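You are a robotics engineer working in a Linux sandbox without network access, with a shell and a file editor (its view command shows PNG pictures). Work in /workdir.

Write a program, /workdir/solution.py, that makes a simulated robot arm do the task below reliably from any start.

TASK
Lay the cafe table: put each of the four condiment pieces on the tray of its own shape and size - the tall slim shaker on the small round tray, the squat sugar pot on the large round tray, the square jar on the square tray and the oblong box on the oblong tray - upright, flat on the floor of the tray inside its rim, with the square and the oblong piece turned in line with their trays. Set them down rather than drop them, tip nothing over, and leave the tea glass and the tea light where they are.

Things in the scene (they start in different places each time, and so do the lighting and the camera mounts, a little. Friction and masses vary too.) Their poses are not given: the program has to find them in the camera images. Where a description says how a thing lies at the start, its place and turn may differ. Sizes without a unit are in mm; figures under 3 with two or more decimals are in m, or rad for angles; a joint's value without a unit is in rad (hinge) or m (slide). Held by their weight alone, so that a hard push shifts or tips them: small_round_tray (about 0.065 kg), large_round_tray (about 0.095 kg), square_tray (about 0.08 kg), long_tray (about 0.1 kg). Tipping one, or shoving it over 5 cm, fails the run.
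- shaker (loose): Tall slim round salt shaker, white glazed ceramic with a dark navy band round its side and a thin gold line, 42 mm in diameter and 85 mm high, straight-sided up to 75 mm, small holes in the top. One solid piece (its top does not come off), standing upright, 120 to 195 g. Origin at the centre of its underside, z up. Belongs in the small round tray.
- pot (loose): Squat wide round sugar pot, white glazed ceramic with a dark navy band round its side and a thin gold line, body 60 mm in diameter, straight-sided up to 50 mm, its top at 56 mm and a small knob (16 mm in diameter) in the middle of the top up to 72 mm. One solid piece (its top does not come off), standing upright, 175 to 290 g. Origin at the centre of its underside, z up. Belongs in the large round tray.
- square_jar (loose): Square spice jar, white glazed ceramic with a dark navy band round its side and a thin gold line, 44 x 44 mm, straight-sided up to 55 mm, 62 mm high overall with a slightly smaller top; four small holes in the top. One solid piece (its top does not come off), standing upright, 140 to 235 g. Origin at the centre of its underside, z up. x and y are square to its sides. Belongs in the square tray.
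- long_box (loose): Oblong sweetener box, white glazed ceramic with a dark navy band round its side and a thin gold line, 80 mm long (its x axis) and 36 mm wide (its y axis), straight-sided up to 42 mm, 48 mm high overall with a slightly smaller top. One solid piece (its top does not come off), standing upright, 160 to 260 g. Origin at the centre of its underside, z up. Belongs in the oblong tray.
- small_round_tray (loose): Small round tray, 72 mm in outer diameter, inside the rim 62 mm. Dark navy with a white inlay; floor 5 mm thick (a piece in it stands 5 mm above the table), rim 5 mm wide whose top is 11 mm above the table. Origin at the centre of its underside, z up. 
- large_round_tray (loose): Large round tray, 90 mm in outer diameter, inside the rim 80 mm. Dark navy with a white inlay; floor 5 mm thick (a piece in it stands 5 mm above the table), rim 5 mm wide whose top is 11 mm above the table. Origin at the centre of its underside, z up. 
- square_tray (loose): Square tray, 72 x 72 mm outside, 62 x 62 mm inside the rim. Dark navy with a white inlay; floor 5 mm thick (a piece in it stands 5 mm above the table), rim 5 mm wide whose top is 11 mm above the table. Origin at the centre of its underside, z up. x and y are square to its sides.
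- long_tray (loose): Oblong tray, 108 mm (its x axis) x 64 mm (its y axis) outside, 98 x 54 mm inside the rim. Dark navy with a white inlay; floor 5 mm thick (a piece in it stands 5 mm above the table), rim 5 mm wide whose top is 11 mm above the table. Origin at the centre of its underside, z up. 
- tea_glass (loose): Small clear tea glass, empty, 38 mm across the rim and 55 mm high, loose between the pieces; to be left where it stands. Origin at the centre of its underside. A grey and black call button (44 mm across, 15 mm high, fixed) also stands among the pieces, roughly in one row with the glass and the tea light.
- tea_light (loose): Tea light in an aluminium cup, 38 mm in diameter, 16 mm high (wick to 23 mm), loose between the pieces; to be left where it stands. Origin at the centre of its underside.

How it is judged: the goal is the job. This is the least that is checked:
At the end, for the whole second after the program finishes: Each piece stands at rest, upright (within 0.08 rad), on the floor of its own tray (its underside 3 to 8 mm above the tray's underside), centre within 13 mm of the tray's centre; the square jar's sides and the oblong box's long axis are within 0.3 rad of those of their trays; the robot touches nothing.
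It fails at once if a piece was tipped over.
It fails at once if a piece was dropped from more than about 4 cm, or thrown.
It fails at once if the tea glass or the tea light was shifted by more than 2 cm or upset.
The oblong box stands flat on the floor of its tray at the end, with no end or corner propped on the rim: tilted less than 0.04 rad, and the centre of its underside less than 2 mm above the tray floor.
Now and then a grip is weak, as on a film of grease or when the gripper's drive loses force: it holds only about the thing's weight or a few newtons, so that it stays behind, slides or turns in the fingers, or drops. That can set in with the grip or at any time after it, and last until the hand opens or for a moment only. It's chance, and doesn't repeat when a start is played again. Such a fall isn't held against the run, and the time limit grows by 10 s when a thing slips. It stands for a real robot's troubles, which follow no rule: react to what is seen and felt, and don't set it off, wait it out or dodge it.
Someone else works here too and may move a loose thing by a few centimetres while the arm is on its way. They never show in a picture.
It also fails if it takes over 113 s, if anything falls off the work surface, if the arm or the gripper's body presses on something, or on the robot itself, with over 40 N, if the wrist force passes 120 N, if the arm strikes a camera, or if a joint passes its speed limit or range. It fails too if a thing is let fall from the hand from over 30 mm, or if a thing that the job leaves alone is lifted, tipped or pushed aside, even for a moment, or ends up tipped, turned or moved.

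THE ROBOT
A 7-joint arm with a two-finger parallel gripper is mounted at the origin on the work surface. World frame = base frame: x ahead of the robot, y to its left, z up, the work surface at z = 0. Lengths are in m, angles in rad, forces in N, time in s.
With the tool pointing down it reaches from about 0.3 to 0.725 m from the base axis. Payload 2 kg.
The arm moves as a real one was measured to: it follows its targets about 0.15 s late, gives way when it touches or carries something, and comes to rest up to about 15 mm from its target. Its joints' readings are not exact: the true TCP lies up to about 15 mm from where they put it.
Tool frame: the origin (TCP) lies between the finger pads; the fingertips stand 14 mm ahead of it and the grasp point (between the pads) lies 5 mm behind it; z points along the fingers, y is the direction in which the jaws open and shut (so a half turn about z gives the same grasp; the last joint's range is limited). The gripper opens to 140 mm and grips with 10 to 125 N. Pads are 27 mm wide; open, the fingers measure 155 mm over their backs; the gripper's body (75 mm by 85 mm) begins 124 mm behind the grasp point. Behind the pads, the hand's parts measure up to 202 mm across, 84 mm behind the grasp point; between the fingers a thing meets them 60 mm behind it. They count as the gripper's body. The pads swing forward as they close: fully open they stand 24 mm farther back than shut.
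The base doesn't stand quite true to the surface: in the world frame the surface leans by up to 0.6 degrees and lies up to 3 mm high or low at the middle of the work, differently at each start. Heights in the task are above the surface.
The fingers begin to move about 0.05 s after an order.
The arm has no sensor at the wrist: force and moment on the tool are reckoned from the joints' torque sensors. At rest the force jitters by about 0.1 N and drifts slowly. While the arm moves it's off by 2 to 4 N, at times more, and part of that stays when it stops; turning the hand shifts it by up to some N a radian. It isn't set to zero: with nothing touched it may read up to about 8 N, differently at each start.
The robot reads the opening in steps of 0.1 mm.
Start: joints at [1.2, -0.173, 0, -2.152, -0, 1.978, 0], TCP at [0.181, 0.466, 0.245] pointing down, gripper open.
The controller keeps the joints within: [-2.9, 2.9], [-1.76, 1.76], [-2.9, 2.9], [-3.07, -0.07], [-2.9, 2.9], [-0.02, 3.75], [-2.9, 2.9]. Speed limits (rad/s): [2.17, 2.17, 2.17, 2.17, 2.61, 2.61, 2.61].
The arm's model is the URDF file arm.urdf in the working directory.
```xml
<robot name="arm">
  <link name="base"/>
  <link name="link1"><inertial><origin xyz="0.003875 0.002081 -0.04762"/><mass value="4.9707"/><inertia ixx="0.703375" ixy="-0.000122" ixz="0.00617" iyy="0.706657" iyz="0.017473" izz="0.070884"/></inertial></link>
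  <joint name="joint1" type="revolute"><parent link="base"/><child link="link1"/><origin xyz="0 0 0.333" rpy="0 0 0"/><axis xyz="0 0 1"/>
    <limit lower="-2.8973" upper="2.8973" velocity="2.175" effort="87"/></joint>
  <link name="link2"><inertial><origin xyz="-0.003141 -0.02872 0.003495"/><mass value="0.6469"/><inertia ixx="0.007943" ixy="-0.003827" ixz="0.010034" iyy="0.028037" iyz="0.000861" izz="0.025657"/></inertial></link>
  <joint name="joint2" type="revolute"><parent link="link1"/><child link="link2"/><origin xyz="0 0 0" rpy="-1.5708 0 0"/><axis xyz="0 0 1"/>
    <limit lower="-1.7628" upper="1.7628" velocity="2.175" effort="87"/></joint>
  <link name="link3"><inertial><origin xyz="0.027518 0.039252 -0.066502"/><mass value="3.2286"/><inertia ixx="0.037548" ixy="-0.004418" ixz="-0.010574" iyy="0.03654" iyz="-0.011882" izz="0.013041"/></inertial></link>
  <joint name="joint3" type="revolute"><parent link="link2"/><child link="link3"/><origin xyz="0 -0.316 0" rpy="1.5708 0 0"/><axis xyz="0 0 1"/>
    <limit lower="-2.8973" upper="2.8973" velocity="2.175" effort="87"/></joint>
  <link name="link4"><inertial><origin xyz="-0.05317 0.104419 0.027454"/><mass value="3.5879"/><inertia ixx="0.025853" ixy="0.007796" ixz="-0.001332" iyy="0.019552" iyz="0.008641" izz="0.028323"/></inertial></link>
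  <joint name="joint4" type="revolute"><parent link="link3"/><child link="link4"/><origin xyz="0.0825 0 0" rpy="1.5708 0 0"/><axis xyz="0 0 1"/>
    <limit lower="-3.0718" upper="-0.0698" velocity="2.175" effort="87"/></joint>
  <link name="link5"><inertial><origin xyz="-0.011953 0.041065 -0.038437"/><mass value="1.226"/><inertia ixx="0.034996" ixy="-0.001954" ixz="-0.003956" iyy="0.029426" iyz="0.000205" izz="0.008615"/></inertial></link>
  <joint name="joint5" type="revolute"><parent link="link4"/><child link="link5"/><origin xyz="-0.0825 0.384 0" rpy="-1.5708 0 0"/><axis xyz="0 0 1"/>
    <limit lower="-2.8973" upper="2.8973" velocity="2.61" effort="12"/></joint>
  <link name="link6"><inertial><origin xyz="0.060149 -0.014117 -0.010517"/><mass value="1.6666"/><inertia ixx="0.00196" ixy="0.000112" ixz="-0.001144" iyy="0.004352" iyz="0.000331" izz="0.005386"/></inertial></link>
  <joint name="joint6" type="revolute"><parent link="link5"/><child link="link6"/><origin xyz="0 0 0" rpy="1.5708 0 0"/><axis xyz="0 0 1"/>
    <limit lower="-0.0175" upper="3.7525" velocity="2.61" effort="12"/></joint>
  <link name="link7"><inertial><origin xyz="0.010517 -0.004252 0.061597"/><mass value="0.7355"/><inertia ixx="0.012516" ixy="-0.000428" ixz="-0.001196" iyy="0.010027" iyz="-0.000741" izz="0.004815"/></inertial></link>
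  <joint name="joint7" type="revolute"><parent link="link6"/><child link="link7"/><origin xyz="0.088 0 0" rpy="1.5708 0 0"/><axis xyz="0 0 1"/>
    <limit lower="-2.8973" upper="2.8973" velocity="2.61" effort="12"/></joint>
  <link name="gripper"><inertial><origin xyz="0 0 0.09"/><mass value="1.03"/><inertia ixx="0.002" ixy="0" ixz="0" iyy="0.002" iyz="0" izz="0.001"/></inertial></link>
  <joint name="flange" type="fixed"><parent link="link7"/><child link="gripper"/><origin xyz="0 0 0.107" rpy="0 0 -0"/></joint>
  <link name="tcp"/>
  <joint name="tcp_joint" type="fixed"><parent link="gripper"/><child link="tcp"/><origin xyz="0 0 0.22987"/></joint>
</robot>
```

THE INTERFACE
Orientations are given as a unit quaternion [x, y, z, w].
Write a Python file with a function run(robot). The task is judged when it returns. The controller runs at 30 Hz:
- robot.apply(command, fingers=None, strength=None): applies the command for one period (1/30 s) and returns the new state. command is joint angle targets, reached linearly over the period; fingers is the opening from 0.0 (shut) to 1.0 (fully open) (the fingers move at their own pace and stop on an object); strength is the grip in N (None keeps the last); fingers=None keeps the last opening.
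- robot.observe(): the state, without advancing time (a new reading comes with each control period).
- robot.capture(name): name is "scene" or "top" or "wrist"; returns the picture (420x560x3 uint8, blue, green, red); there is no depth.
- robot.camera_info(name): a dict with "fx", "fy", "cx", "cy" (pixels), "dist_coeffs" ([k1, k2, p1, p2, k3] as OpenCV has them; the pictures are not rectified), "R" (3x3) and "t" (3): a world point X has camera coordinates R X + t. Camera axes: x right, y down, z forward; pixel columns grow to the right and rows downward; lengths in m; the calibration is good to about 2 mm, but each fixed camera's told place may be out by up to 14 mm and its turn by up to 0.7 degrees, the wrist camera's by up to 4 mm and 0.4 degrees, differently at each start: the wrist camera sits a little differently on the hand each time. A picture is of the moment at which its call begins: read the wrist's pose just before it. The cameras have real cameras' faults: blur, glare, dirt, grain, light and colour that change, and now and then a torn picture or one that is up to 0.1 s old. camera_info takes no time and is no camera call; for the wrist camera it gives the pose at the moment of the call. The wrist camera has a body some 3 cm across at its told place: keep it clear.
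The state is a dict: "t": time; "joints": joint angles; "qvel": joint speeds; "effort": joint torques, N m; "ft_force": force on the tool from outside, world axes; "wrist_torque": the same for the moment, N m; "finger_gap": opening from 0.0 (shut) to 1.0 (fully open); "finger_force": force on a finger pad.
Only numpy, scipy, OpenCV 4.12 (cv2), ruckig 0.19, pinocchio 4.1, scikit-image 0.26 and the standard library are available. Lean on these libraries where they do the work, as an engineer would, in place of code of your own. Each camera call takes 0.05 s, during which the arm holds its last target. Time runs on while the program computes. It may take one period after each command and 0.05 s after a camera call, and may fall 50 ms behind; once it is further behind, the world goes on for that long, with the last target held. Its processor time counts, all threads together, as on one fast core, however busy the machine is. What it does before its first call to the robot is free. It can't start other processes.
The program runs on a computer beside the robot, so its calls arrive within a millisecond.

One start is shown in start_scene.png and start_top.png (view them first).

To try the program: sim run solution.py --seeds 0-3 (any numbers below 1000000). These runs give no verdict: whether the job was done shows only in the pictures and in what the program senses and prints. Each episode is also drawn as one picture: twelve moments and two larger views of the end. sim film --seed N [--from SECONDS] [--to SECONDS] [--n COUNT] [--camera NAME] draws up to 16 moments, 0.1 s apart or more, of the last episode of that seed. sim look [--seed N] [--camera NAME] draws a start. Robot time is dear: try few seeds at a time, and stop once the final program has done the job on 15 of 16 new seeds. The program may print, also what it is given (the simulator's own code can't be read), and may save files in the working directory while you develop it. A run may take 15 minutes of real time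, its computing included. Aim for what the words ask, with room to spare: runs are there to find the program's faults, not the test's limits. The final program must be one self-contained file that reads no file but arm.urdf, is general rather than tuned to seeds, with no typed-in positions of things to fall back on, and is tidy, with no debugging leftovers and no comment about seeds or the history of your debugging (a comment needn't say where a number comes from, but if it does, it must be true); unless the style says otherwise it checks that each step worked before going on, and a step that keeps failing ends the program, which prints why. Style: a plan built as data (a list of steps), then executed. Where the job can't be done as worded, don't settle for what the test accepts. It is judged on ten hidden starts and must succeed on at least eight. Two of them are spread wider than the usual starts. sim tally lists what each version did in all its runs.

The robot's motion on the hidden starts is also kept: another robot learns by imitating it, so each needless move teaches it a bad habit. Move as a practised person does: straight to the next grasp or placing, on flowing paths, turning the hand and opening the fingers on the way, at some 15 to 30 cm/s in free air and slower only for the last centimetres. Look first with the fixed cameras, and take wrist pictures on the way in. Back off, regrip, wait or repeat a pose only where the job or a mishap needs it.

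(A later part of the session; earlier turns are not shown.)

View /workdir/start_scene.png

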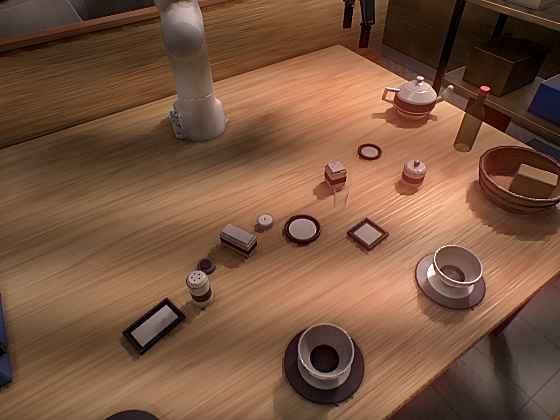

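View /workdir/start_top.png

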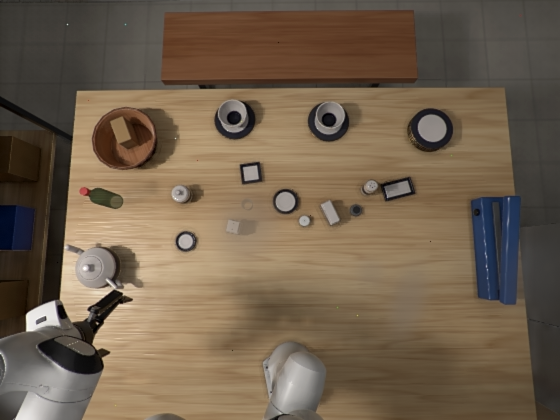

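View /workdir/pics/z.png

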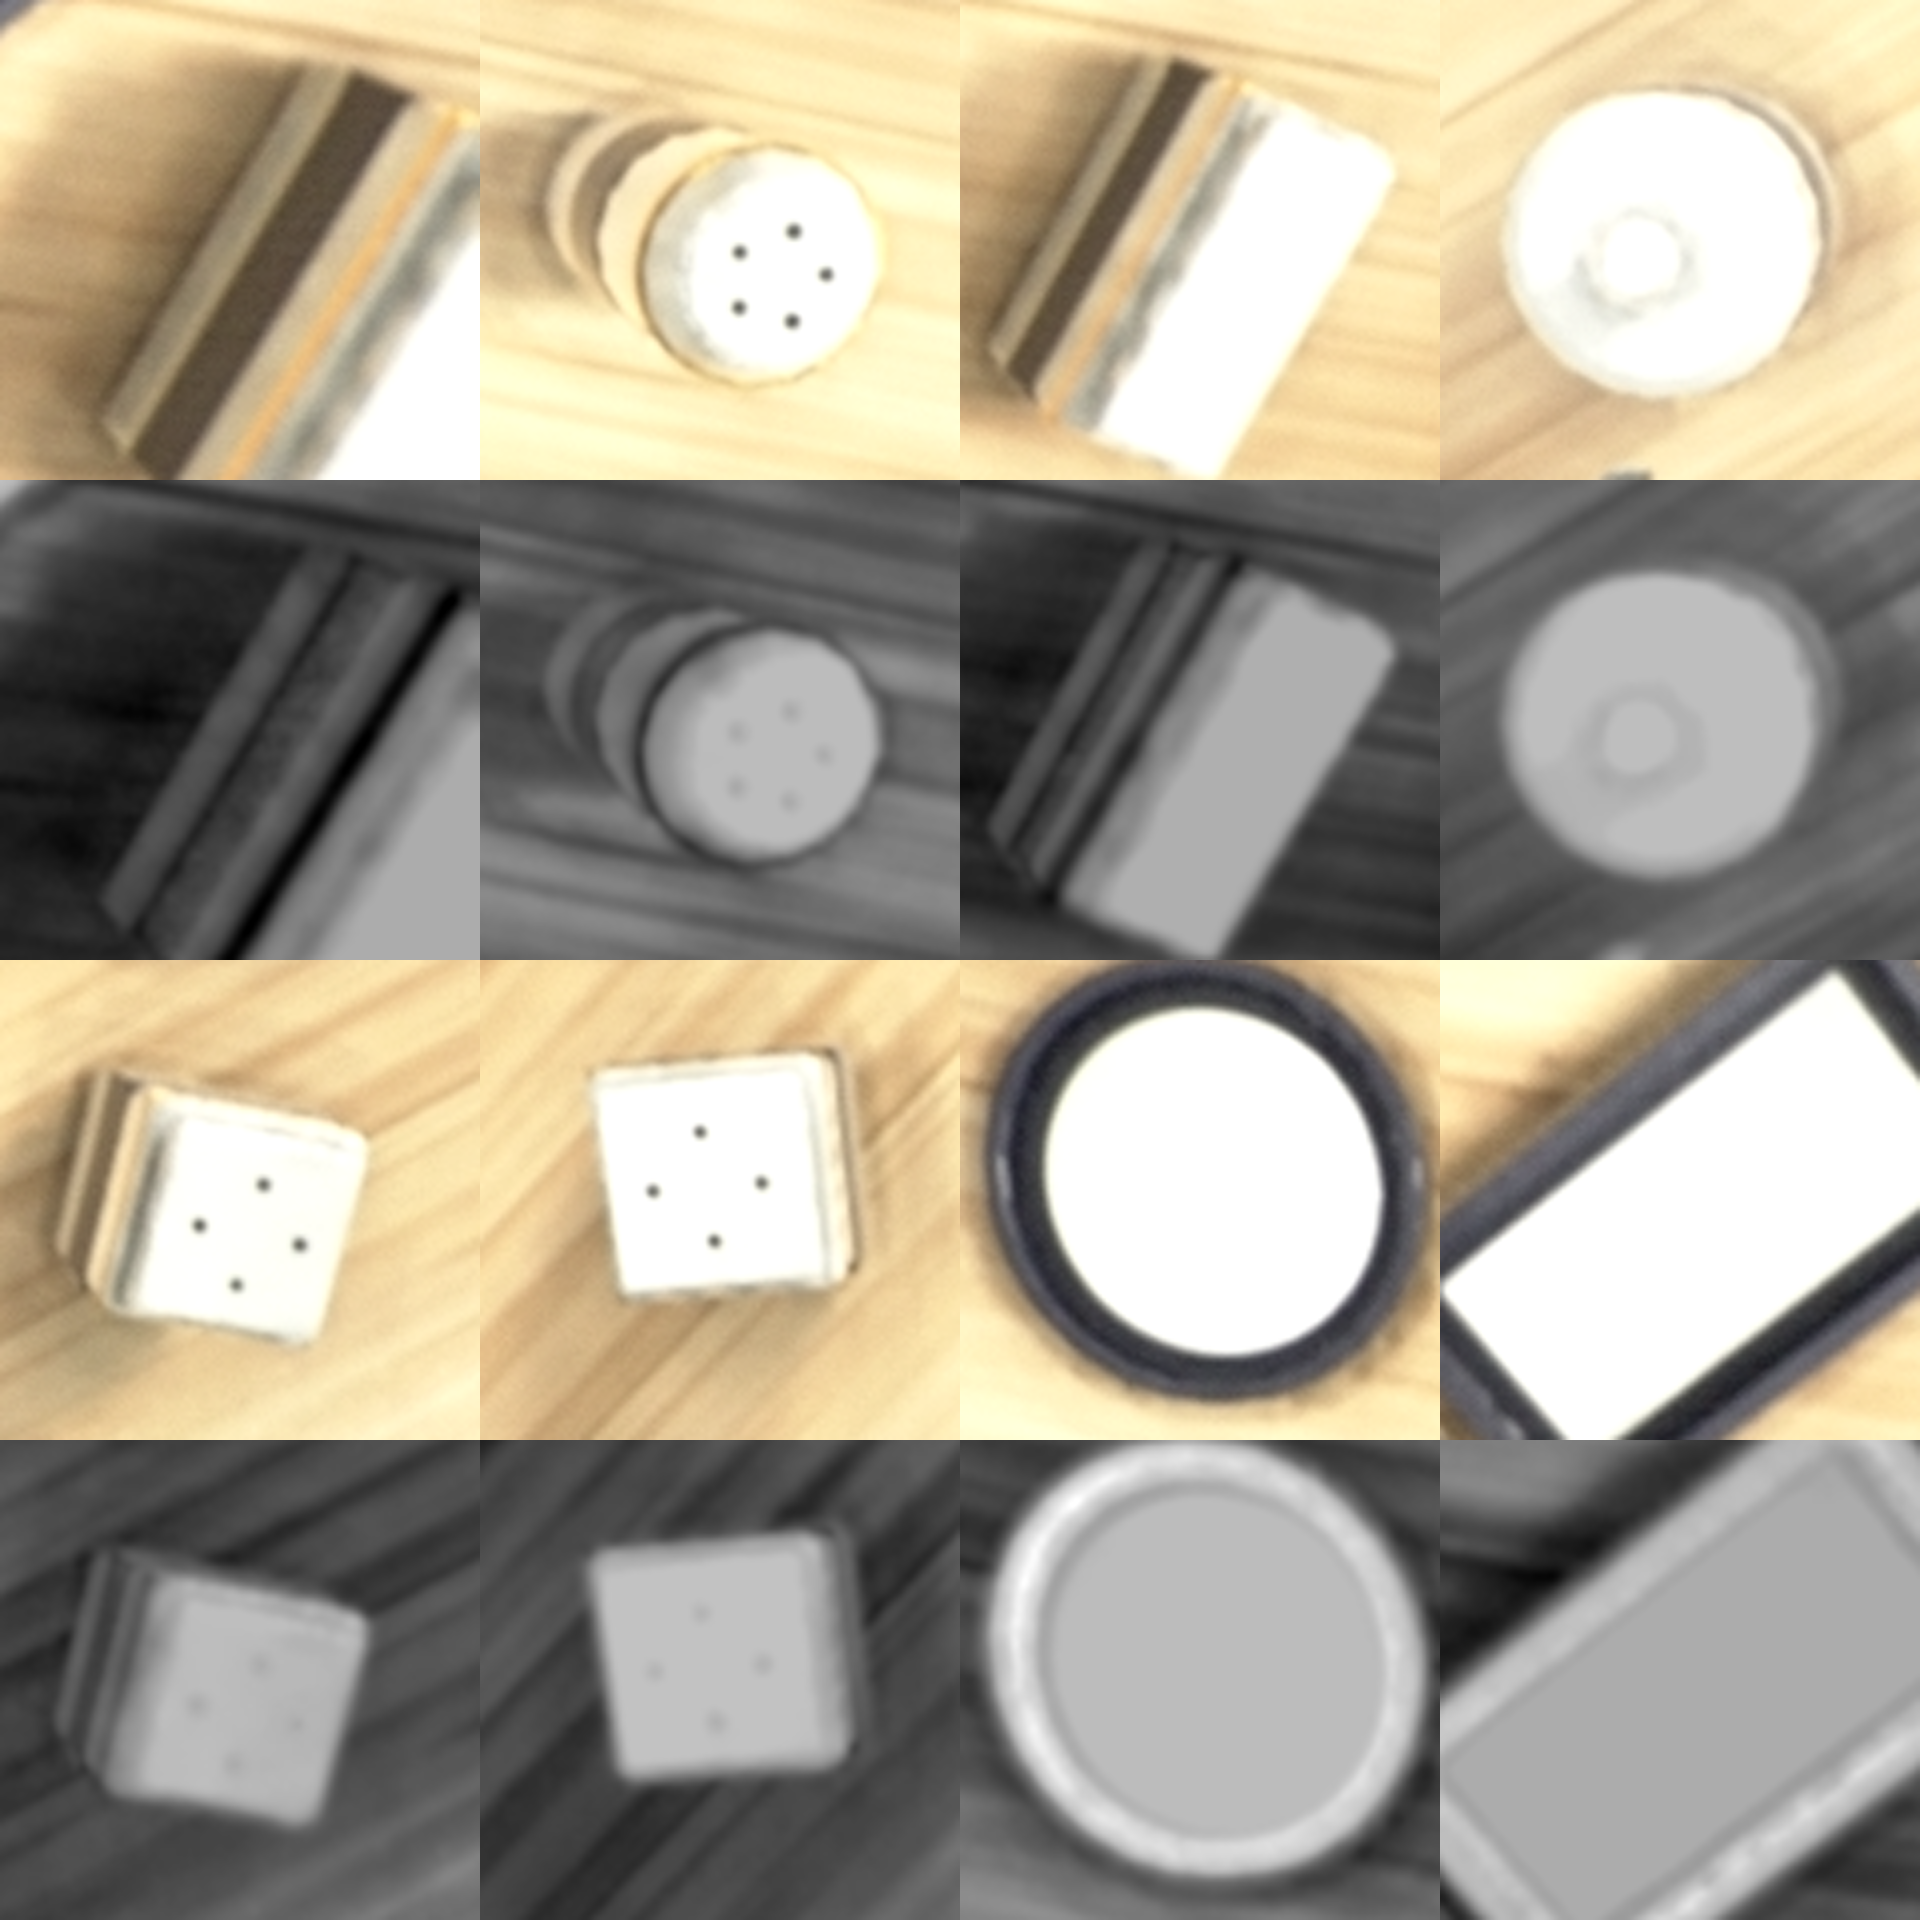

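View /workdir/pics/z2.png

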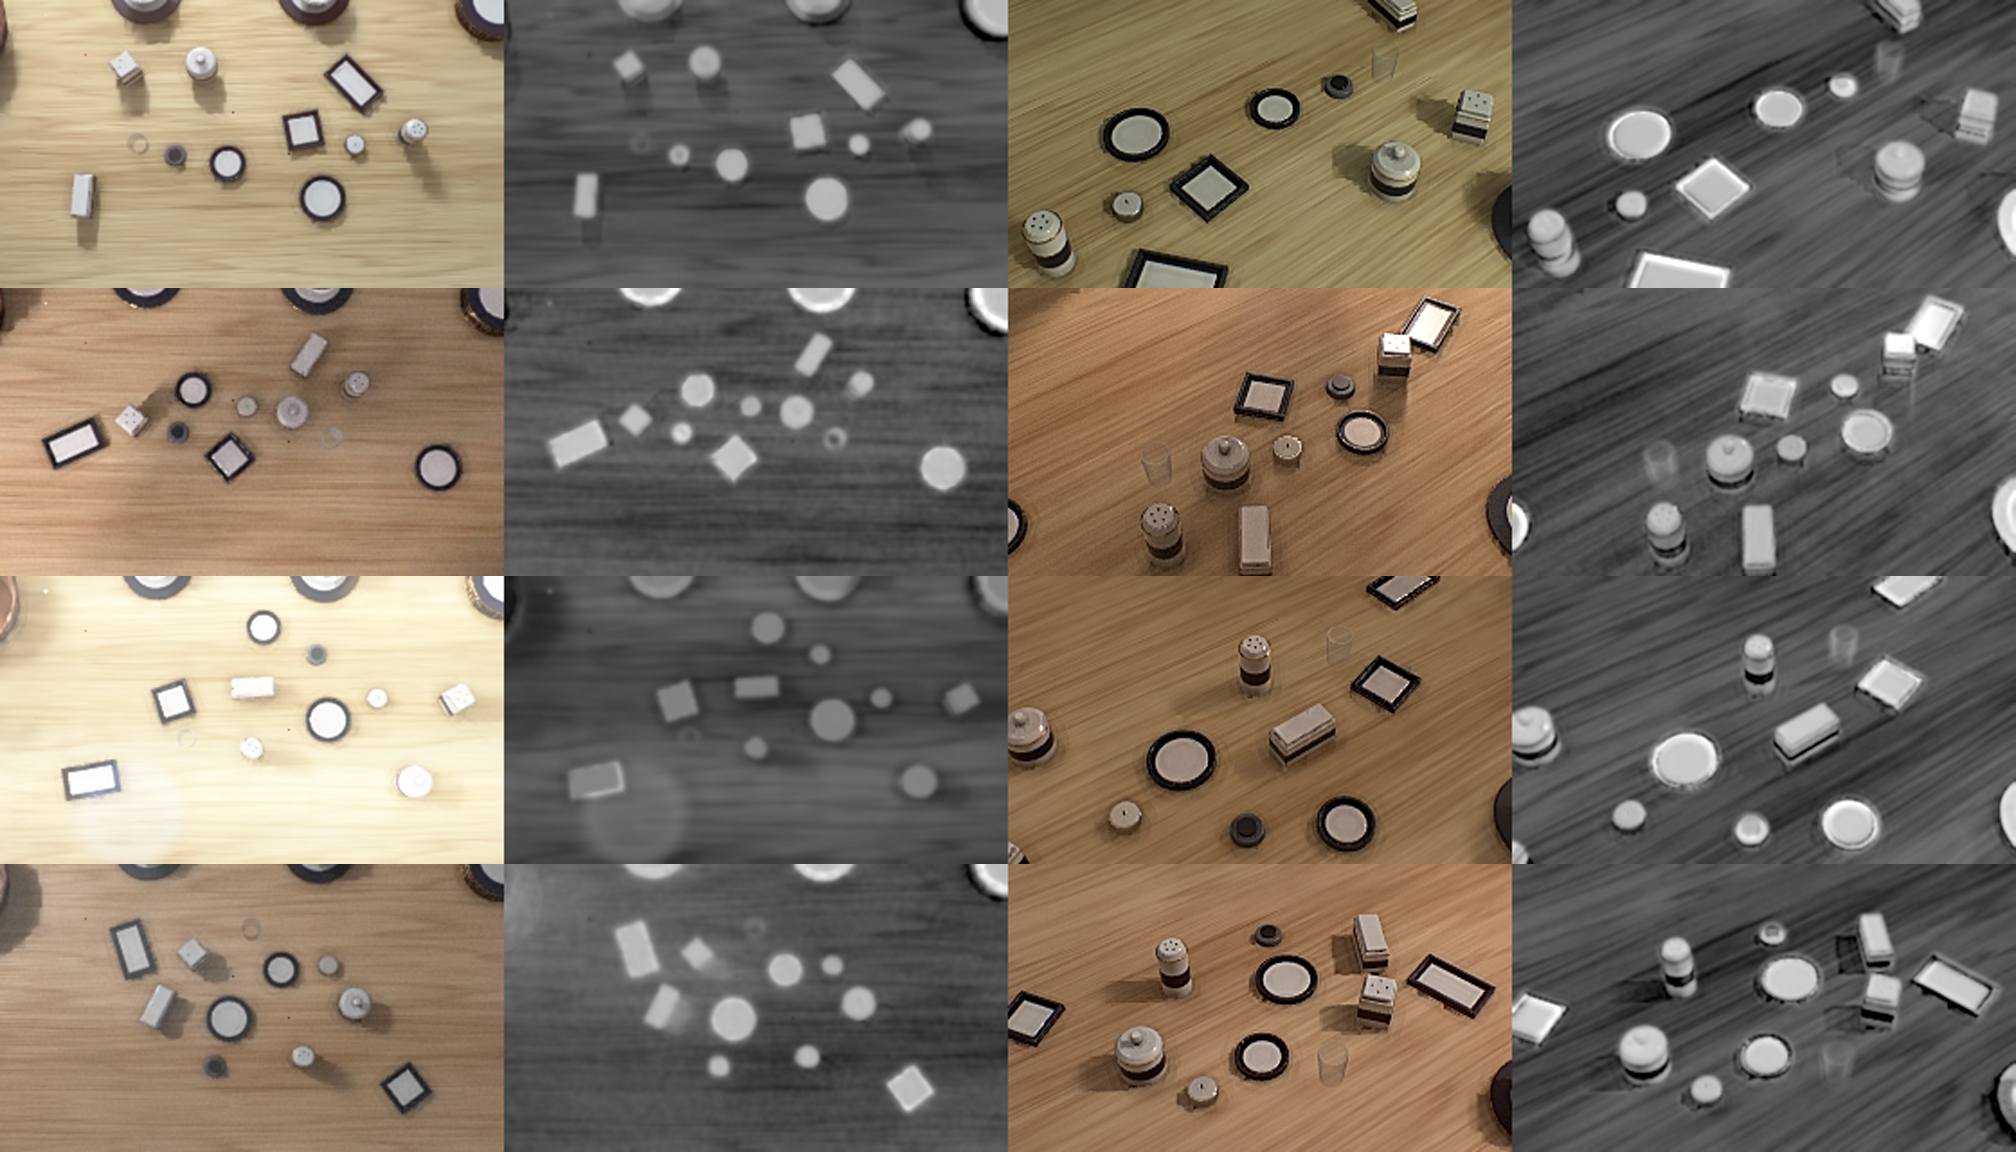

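```bash
cd /workdir; cat > dev/vision.py <<'E'
from dataclasses import dataclass, field
import cv2
import numpy as np
import pinocchio as pin
from scipy.optimize import least_squares, linear_sum_assignment
from skimage.feature import peak_local_max

cv2.setNumThreads(1)
MM = 1e-3
UP = np.array([0.0, 0.0, 1.0])

# ---------------------------------------------------------------- things

@dataclass(frozen=True)
class Shape:
    """An upright prism, round or rectangular; lengths in m."""
    kind: str
    half: tuple          # half length, half width
    round: bool
    side: float          # height of the straight side
    top: float           # height of the flat top
    height: float        # overall height
    inset: float = 0.0   # how much smaller the top is, on each side

    @property
    def period(self):
        """The turn after which it looks the same (0: any turn)."""
        return 0.0 if self.round else np.pi / 2 if self.half[0] == self.half[1] else np.pi

    def ring(self, z, inset=0.0):
        """Points on the outline at height z and their outward normals, anticlockwise."""
        return outline(self.half[0] - inset, self.half[1] - inset, self.round, z)

from functools import cache
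@cache
def outline(hx, hy, is_round, z, n=40):
    if is_round:
        a = np.arange(n) * 2 * np.pi / n
        normals = np.c_[np.cos(a), np.sin(a), np.zeros(n)]
        return normals * hx + z * UP, normals
    corners = np.array([[hx, -hy, z], [hx, hy, z], [-hx, hy, z], [-hx, -hy, z]])
    points, normals = [], []
    for a, b in zip(corners, np.roll(corners, -1, axis=0)):
        length = np.linalg.norm(b - a)
        count = round(n * length / (4 * (hx + hy)))
        points.append(np.linspace(a, b, count) + (b - a) / length * np.linspace(MM, -MM, count)[:, None])
        normals.append(np.tile(np.cross(b - a, UP) / length, (count, 1)))
    return np.vstack(points), np.vstack(normals)


def shape(kind, length, width, is_round, side, top, height, inset=0.0):
    return Shape(kind, (length * MM / 2, width * MM / 2), is_round, side * MM, top * MM, height * MM, inset * MM)


SHAPES = {
    "shaker": shape("piece", 42, 42, True, 75, 85, 85, 6),
    "pot": shape("piece", 60, 60, True, 50, 56, 72, 6),
    "square_jar": shape("piece", 44, 44, False, 55, 62, 62, 3),
    "long_box": shape("piece", 80, 36, False, 42, 48, 48, 3),
    "small_round_tray": shape("tray", 72, 72, True, 11, 11, 11),
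    "large_round_tray": shape("tray", 90, 90, True, 11, 11, 11),
    "square_tray": shape("tray", 72, 72, False, 11, 11, 11),
    "long_tray": shape("tray", 108, 64, False, 11, 11, 11),
    "tea_light": shape("other", 38, 38, True, 16, 16, 23),
    "button": shape("other", 44, 44, True, 8, 15, 15, 8),
    "tea_glass": shape("glass", 38, 38, True, 55, 55, 55),
}
TRAY_FLOOR = 5 * MM
INLAY_INSET = 9 * MM
BAND = [0.30, 0.62]
GOLD = 1.5 * MM

def rot_z(a):
    return pin.exp3(a * UP)

def upright(x, y, yaw=0.0, z=0.0):
    return pin.SE3(rot_z(yaw), np.array([x, y, z], float))

def yaw_of(pose):
    return np.arctan2(pose.rotation[1, 0], pose.rotation[0, 0])

def transform(pose, points):
    return points @ pose.rotation.T + pose.translation

# ---------------------------------------------------------------- pictures
TINT, LIGHT = 0, 1

class View:
    """A rectified picture as edge fields of two channels: tint (blue over red, which
    sets everything apart from the wood) and lightness."""

    def __init__(self, image, info, blur):
        self.K = np.array([[info["fx"], 0, info["cx"]], [0, info["fy"], info["cy"]], [0, 0, 1]])
        self.extrinsic = pin.SE3(np.array(info["R"]), np.array(info["t"]))
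        self.height, self.width = image.shape[:2]
        maps = rectify_maps(tuple(self.K.ravel()), tuple(info["dist_coeffs"]), (self.width, self.height))
        image = cv2.remap(image, *maps, cv2.INTER_LINEAR, borderMode=cv2.BORDER_REPLICATE).astype(np.float32)
        floor = 0.15 * float(image[::8, ::8].mean())
        blue, green, red = cv2.split(cv2.log(image + floor))
        self.channels = [blue - red, green]
        self.blur = blur
        self.clear = np.zeros((self.height, self.width), np.uint8)
        self.clear[3:-3, 3:-3] = 1
        self.slopes, self.fields = [], []
        for channel, weak in zip(self.channels, (0.6, 1.5)):
            span = np.percentile(channel[::4, ::4], 99.5) - np.median(channel[::8, ::8])
            weak = WEAK[0] * np.clip(span, 0.15, 0.5) if weak < 1 else WEAK[1]
            for out, sigma in ((self.slopes, 0.8), (self.fields, blur)):
                smooth = cv2.GaussianBlur(channel, (0, 0), sigma)
                gain = np.hypot(sigma, 1.0) / weak / 8
                gx, gy = cv2.Sobel(smooth, -1, 1, 0, scale=gain), cv2.Sobel(smooth, -1, 0, 1, scale=gain)
                if out is self.fields:
                    norm = cv2.sqrt(gx * gx + gy * gy + 1)
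                    gx, gy = gx / norm, gy / norm
                out.append(cv2.merge([gx, gy]))
        self.slopes, self.fields = np.vstack(self.slopes), np.vstack(self.fields)

    @property
    def eye(self):
        return self.extrinsic.inverse().translation

    def project(self, points):
        h = transform(self.extrinsic, points) @ self.K.T
        return h[..., :2] / np.maximum(h[..., 2:], 0.01)

    def on_plane(self, pixels, z):
        rays = np.c_[pixels, np.ones(len(pixels))] @ np.linalg.inv(self.K).T @ self.extrinsic.rotation
        return self.eye + rays * (z - self.eye[2]) / rays[:, 2:]

    def hide(self, points, margin=3):
        """Marks the part of the picture behind a convex body as unusable."""
        hull = cv2.convexHull(np.round(self.project(points)).astype(np.int32))
        cv2.fillConvexPoly(self.clear, hull, 0)
        cv2.polylines(self.clear, [hull], True, 0, 2 * margin)

    def sample(self, field, pixels, channel, normals):
        """The slope along each edge's normal at pixels[edge, k], and whether it can be seen."""
        u, v = pixels[..., 0].astype(np.float32), pixels[..., 1].astype(np.float32)
        seen = cv2.remap(self.clear, u, v, cv2.INTER_NEAREST)
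        g = cv2.remap(field, u, v + (channel * self.height).astype(np.float32)[:, None], cv2.INTER_LINEAR)
        n = normals.astype(np.float32)
        return (g[..., 0] * n[:, :1] + g[..., 1] * n[:, 1:]) * seen, seen

WEAK=[0.07,0.06]

@cache
def rectify_maps(K, dist, size):
    K = np.reshape(K, (3, 3))
    return cv2.initUndistortRectifyMap(K, np.array(dist), None, K, size, cv2.CV_16SC2)


def model_edges(shape, pose, view):
    """The edges that a thing at this pose shows: points in its own frame, the image
    direction in which the channel rises, the channel and a weight."""
    project = lambda points: view.project(transform(pose, points))
    eye = pose.actInv(view.eye)
    parts = []

    def add(points, tangents, sign, channel, weight):
        normals = sign * tangents[:, ::-1] * [1, -1] / (np.linalg.norm(tangents, axis=1, keepdims=True) + 1e-9)
        parts.append((points, normals, np.full(len(points), channel), np.ones(len(points)) * weight))

    def silhouette(rings, sign, channel, weight, below=np.inf, count=44):
        points = np.vstack([r[0] for r in rings])
        pixels = project(points)
        order = cv2.convexHull(pixels.astype(np.float32), returnPoints=False).ravel()
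        order = np.r_[order, order[0]]
        steps = np.diff(pixels[order], axis=0)
        along = np.r_[0, np.cumsum(np.linalg.norm(steps, axis=1))]
        at = (np.arange(count) + 0.5) * along[-1] / count
        i = np.searchsorted(along, at) - 1
        share = ((at - along[i]) / (along[i + 1] - along[i]))[:, None]
        points = points[order[i]] * (1 - share) + points[order[i + 1]] * share
        keep = points[:, 2] < below
        add(points[keep], steps[i][keep], sign, channel, weight)

    def ring(z, inset, sign, channel, weight, on_side=False):
        points, normals = shape.ring(z, inset)
        if on_side:
            sight = eye - points
            facing = np.sum(sight * normals, axis=1) / np.linalg.norm(sight, axis=1)
            keep = facing > 0.12
            points, normals, weight = points[keep], normals[keep], weight * np.minimum(facing[keep] / 0.35, 1)
        tangents = project(points + MM * normals[:, [1, 0, 2]] * [1, -1, 0]) - project(points)
        add(points, tangents, sign, channel, weight)

    foot, shoulder, top = shape.ring(0.0), shape.ring(shape.side), shape.ring(shape.top, shape.inset)
    if shape.kind == "tray":
        silhouette([foot, shoulder], 1, LIGHT, 1.0)
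        ring(TRAY_FLOOR, INLAY_INSET, -1, LIGHT, 1.0)
    elif shape.kind == "piece":
        gold = shape.side - GOLD
        silhouette([shape.ring(gold), top], -1, TINT, 1.0)
        silhouette([foot, shoulder, top], -1, TINT, 0.5, below=gold - 3 * MM)
        ring(BAND[0] * shape.side, 0.0, 1, LIGHT, 1.0, on_side=True)
        ring(BAND[1] * shape.side, 0.0, -1, LIGHT, 1.0, on_side=True)
    else:
        silhouette([shape.ring(0.0, 4 * MM) if shape.kind == "glass" else foot, shoulder, top], -1, TINT, 1.0)
    return [np.concatenate(column) for column in zip(*parts)]


def search(shape, pose, views, reach, step, turns=(0.0,)):
    """The best match among level shifts and turns of a pose: (score, pose)."""
    ticks = np.arange(-round(reach / step), round(reach / step) + 1) * step
    shifts = np.stack(np.meshgrid(ticks, ticks, [0.0]), axis=-1).reshape(-1, 3)
    centre = pose.act(shape.side * 0.8 * UP)
    best = (-1.0, pose)
    for turn in turns:
        turned = pin.SE3(rot_z(turn) @ pose.rotation, pose.translation)
        score = 0.0
        for view in views:
            points, normals, channel, weight = model_edges(shape, turned, view)
            moves = (view.project(centre + shifts) - view.project(centre)).astype(np.float32)
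            pixels = view.project(transform(turned, points)).astype(np.float32)[:, None] + moves
            slope, seen = view.sample(view.fields, pixels, channel, normals)
            score = score + weight @ slope / np.maximum(weight @ seen, 0.4 * weight.sum()) / len(views)
        i = np.argmax(score)
        if score[i] > best[0]:
            best = (score[i], pin.SE3(turned.rotation, turned.translation + shifts[i]))
    return best


def refine(shape, pose, views, sigma, prior=None, reaches=(4, 3, 2)):
    """Gauss-Newton fit of the model's edges to those of the pictures. sigma is the spread
    allowed about the prior: shifts along, and turns about, the axes of the views' frame.
    Returns the pose, the share of its visible edges that were found and the share visible."""
    prior = prior or pose
    pivot = shape.side * UP
    for reach in reaches:
        error = np.r_[pose.act(pivot) - prior.act(pivot), pin.log3(pose.rotation @ prior.rotation.T)]
        H, b = np.diag(1 / np.square(sigma)), -error / np.square(sigma)
        found = visible = total = 0.0
        for view in views:
            points, normals, channel, weight = model_edges(shape, pose, view)
            points = transform(pose, points)
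            pixels = view.project(points)
            offsets = np.arange(-reach - 1, reach + 2.0)
            slope, seen = view.sample(view.slopes, pixels[:, None] + normals[:, None] * offsets[:, None], channel, normals)
            k = np.argmax(slope[:, 1:-1], axis=1) + 1
            left, peak, right = (slope[np.arange(len(k)), k + d] for d in (-1, 0, 1))
            miss = offsets[k] + np.clip(0.5 * (right - left) / np.maximum(2 * peak - left - right, 1e-6), -1, 1)
            seen = seen.all(axis=1)
            strength = seen * (peak >= np.maximum(left, right)) * np.clip(peak - 0.3, 0, 1)
            w = weight * strength / (1 + (2 * miss / reach) ** 2) / 2.0 ** 2
            along = np.stack([np.sum((view.project(points + 1e-4 * e) - pixels) * normals, axis=1) / 1e-4 for e in np.eye(3)], axis=1)
            J = np.c_[along, np.cross(points - pose.act(pivot), along)]
            H += J.T @ (J * w[:, None])
            b += J.T @ (w * miss)
            found += weight @ (strength * (np.abs(miss) < 1.8))
            visible += weight @ seen
            total += weight.sum()
        step = np.linalg.solve(H, b)
        rotation = pin.exp3(step[3:]) @ pose.rotation
        pose = pin.SE3(rotation, pose.act(pivot) + step[:3] - rotation @ pivot)
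    return pose, found / max(visible, 1.0), visible / total


def all_turns(shape, step=0.2):
    return np.arange(0, shape.period - 1e-6, shape.period / round(shape.period / step)) if shape.period else (0.0,)

def standing(shape, rise=0.1 * MM):
    return np.array([0.03, 0.03, rise, 1e-4, 1e-4, 1.0 if shape.period else 1e-4])

def in_reach(points):
    r = np.hypot(points[:, 0], points[:, 1])
    return (r > 0.26) & (r < 0.78) & (points[:, 0] > 0.15) & (np.abs(points[:, 1]) < 0.52)

def blobs(view, z, count=16):
    """Places within reach at which something differs in tint from the wood."""
    tint = cv2.resize(view.channels[TINT], None, fx=0.5, fy=0.5, interpolation=cv2.INTER_AREA)
    spots = cv2.GaussianBlur(tint, (0, 0), 2.5) - cv2.medianBlur(np.uint8(np.clip(tint * 100 + 150, 0, 255)), 31) / 100 + 1.5
    peaks = peak_local_max(spots, min_distance=4, threshold_abs=0.02)
    places = view.on_plane(peaks[:, ::-1] * 2 + 0.5, z)
    return places[in_reach(places)][:count, :2]

def assign(names, places, views, reach, step):
    """Gives each name the place that suits it, no place twice."""
    matches = [[search(SHAPES[n], upright(*p), views, reach, step, all_turns(SHAPES[n])) for p in places] for n in names]
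    global LAST; LAST=np.array([[m[0] for m in row] for row in matches])
    ranked = sorted(((m[0], n, m[1]) for n, row in zip(names, matches) for m in row), key=lambda m: -m[0])
    result = {}
    for score, name, pose in ranked:
        if name not in result and all(np.linalg.norm(pose.translation - p.translation) > 0.04 for _, p in result.values()):
            result[name] = score, pose
    return result

def register(views, sightings):
    """Corrects the fixed cameras' told poses so that they agree about the trays."""
    names = [n for n in sightings[0] if np.linalg.norm(sightings[0][n].translation - sightings[1][n].translation) < 0.06]
    pixels = [v.project(np.array([s[n].translation for n in names])) for v, s in zip(views, sightings)]
    told = [v.extrinsic for v in views]
    spread = np.tile([7 * MM] * 3 + [0.006] * 3, 2)

    def residuals(x):
        points = np.c_[x[12:].reshape(-1, 2), np.zeros(len(names))]
        for view, base, change in zip(views, told, (x[:12] * spread).reshape(2, 6)):
            view.extrinsic = pin.exp6(change) * base
        return np.r_[x[:12], np.ravel([v.project(points) - p for v, p in zip(views, pixels)]) / 0.5]

    start = np.r_[np.zeros(12), np.ravel([sightings[0][n].translation[:2] for n in names])]
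    return residuals(least_squares(residuals, start, max_nfev=10).x)
E
cat > dev/t_fix.py <<'E'
import sys,pickle,time; sys.path.insert(0,'dev')
import vision as V; from vision import *
np.set_printoptions(precision=2,suppress=True,linewidth=170)
def draw(im,view,sh,pose,f):
    P,n,c,w=model_edges(sh,pose,view)
    for p,cc in zip(view.project(transform(pose,P)),c): cv2.circle(im,tuple(np.int32((p+.5)*f)),1,(0,0,255) if cc else (255,0,0),-1)
def survey(d):
    views=[View(np.median(d[n][1],axis=0).astype(np.uint8),d[n][0],1.2) for n in('top','scene')]
    trays=[n for n in SHAPES if SHAPES[n].kind=='tray']
    S=[];log=''
    for v in views:
        a=assign(trays,blobs(v,.005),[v],.016,.004)
        S.append({n:refine(SHAPES[n],p,[v],standing(SHAPES[n]))[0] for n,(s,p) in a.items()})
        log+=str(np.array([a[n][0] for n in trays]))+str(np.sort(V.LAST,axis=1)[:,-2])
    r=register(views,S)
    poses={n:refine(SHAPES[n],search(SHAPES[n],S[0][n],views,.02,.004)[1],views,standing(SHAPES[n]))[0] for n in trays}
    pl=[]
    for p in np.vstack([blobs(views[0],.05),blobs(views[1],.04)]):
        if all(np.linalg.norm(p-q)>.02 for q in pl) and all(np.linalg.norm(p-q.translation[:2])>.04 for q in poses.values()): pl.append(p)
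    names=[n for n in SHAPES if SHAPES[n].kind!='tray']
    a=assign(names,pl,views,.021,.003)
    log+=f'\n  res {abs(r[12:]).max():.1f} n={len(pl)} '+str(np.array([a[n][0] for n in names]))
    sec=[]
    for i,n in enumerate(names):
        far=np.linalg.norm(np.array(pl)-a[n][1].translation[:2],axis=1)>.045
        sec.append(V.LAST[i][far].max())
        poses[n]=refine(SHAPES[n],a[n][1],views,standing(SHAPES[n]))[0]
    return views,poses,log+str(np.array(sec))
if __name__=='__main__':
  ims=[];allp={}
  for i in range(16):
    d=pickle.load(open(f'data/fix_{i}.pkl','rb')); t=time.time()
    views,poses,log=survey(d); print(i,round(time.time()-t,2),log)
    im=cv2.resize(cv2.undistort(d['scene'][1][0],views[1].K,d['scene'][0]['dist_coeffs']),None,fx=1.5,fy=1.5)
    for n,p in poses.items():
        draw(im,views[1],SHAPES[n],p,1.5); cv2.putText(im,n[:8],tuple(np.int32(views[1].project(p.translation)*1.5+[0,22])),0,.4,(255,255,255))
    ims.append(im[170:520,90:730])
  ims+=[ims[0]*0]*2
  cv2.imwrite('pics/a.png',np.vstack([np.hstack(ims[i:i+3]) for i in range(0,18,3)]))
E
python3 dev/t_fix.py
```

View /workdir/pics/a.png

```text
0 3.42 [0.97 0.97 0.88 0.8 ][0.61 0.49 0.53 0.46][0.99 0.86 0.92 0.47][0.55 0.49 0.5  0.47]
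  res 0.6 n=20 [0.7  0.86 0.77 0.73 0.88 0.81 0.71][0.63 0.6  0.66 0.43 0.84 0.78 0.65]
1 2.58 [0.95 0.95 0.88 0.88][0.6  0.37 0.5  0.49][0.98 0.98 0.94 0.61][0.69 0.44 0.63 0.54]
  res 0.5 n=21 [0.85 0.81 0.78 0.76 0.94 0.77 0.57][0.59 0.56 0.66 0.42 0.85 0.93 0.73]
2 2.85 [0.97 0.97 0.9  0.88][0.59 0.39 0.5  0.45][0.99 0.99 0.94 0.76][0.76 0.44 0.63 0.56]
  res 0.7 n=19 [0.84 0.85 0.82 0.77 0.92 0.72 0.71][0.57 0.63 0.74 0.53 0.84 0.86 0.67]
3 2.32 [0.96 0.98 0.89 0.91][0.57 0.42 0.53 0.46][0.96 0.96 0.94 0.51][0.71 0.39 0.65 0.5 ]
  res 0.3 n=19 [0.75 0.8  0.8  0.83 0.94 0.75 0.78][0.67 0.62 0.67 0.45 0.88 0.93 0.74]
4 2.49 [0.95 0.96 0.89 0.82][0.63 0.35 0.5  0.46][0.98 0.99 0.94 0.56][0.69 0.58 0.61 0.53]
  res 0.5 n=20 [0.77 0.87 0.79 0.8  0.95 0.74 0.77][0.68 0.59 0.76 0.43 0.85 0.94 0.71]
5 2.36 [0.91 0.97 0.88 0.6 ][0.57 0.44 0.51 0.43][0.99 0.41 0.92 0.93][0.73 0.41 0.55 0.52]
  res 0.6 n=18 [0.81 0.88 0.79 0.82 0.9  0.67 0.33][0.6  0.61 0.72 0.44 0.82 0.84 0.68]
6 2.59 [0.95 0.98 0.85 0.92][0.59 0.39 0.51 0.46][0.99 0.76 0.93 0.77][0.65 0.45 0.6  0.48]
  res 0.5 n=22 [0.81 0.84 0.74 0.84 0.91 0.63 0.69][0.65 0.52 0.65 0.43 0.81 0.88 0.77]
7 2.87 [0.98 0.97 0.9  0.91][0.61 0.5  0.51 0.45][0.98 0.34 0.92 0.95][0.72 0.34 0.62 0.56]
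  res 0.4 n=21 [0.83 0.86 0.77 0.82 0.94 0.82 0.55][0.6  0.55 0.67 0.56 0.91 0.91 0.74]
8 2.47 [0.97 0.95 0.89 0.92][0.58 0.62 0.56 0.46][0.97 0.93 0.88 0.94][0.71 0.42 0.65 0.55]
  res 0.4 n=21 [0.82 0.82 0.79 0.84 0.94 0.77 0.65][0.66 0.66 0.7  0.39 0.87 0.91 0.67]
9 2.62 [0.94 0.95 0.88 0.87][0.57 0.44 0.55 0.45][0.99 0.98 0.95 0.46][0.7  0.52 0.59 0.46]
  res 0.2 n=23 [0.77 0.93 0.81 0.76 0.91 0.63 0.44][0.69 0.61 0.77 0.5  0.64 0.89 0.7 ]
10 2.48 [0.95 0.97 0.9  0.9 ][0.6  0.48 0.48 0.45][0.99 0.99 0.94 0.96][0.71 0.44 0.68 0.55]
  res 0.4 n=21 [0.83 0.85 0.78 0.7  0.91 0.8  0.6 ][0.67 0.59 0.67 0.44 0.88 0.88 0.72]
11 2.46 [0.89 0.94 0.85 0.83][0.56 0.36 0.47 0.44][0.98 0.99 0.92 0.94][0.73 0.44 0.61 0.57]
  res 0.2 n=21 [0.72 0.76 0.76 0.78 0.88 0.4  0.63][0.61 0.5  0.62 0.4  0.82 0.84 0.67]
12 2.33 [0.93 0.96 0.89 0.89][0.64 0.4  0.51 0.52][0.97 0.97 0.9  0.92][0.69 0.41 0.68 0.77]
  res 0.3 n=19 [0.84 0.94 0.81 0.87 0.92 0.71 0.62][0.63 0.65 0.78 0.43 0.82 0.91 0.77]
13 2.45 [0.96 0.94 0.92 0.84][0.58 0.48 0.52 0.45][0.96 0.98 0.95 0.91][0.72 0.47 0.62 0.55]
  res 0.3 n=21 [0.87 0.87 0.74 0.21 0.92 0.75 0.71][0.65 0.59 0.7  0.71 0.85 0.9  0.68]
14 2.43 [0.95 0.94 0.9  0.88][0.59 0.46 0.56 0.51][0.99 0.98 0.93 0.95][0.65 0.42 0.67 0.56]
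  res 0.5 n=21 [0.8  0.83 0.79 0.72 0.84 0.77 0.52][0.65 0.61 0.63 0.45 0.78 0.65 0.72]
15 2.45 [0.95 0.96 0.92 0.86][0.59 0.38 0.52 0.47][0.97 0.4  0.81 0.52][0.63 0.36 0.66 0.52]
  res 0.2 n=20 [0.22 0.79 0.78 0.87 0.94 0.67 0.5 ][0.6  0.62 0.69 0.49 0.81 0.92 0.7 ]
```

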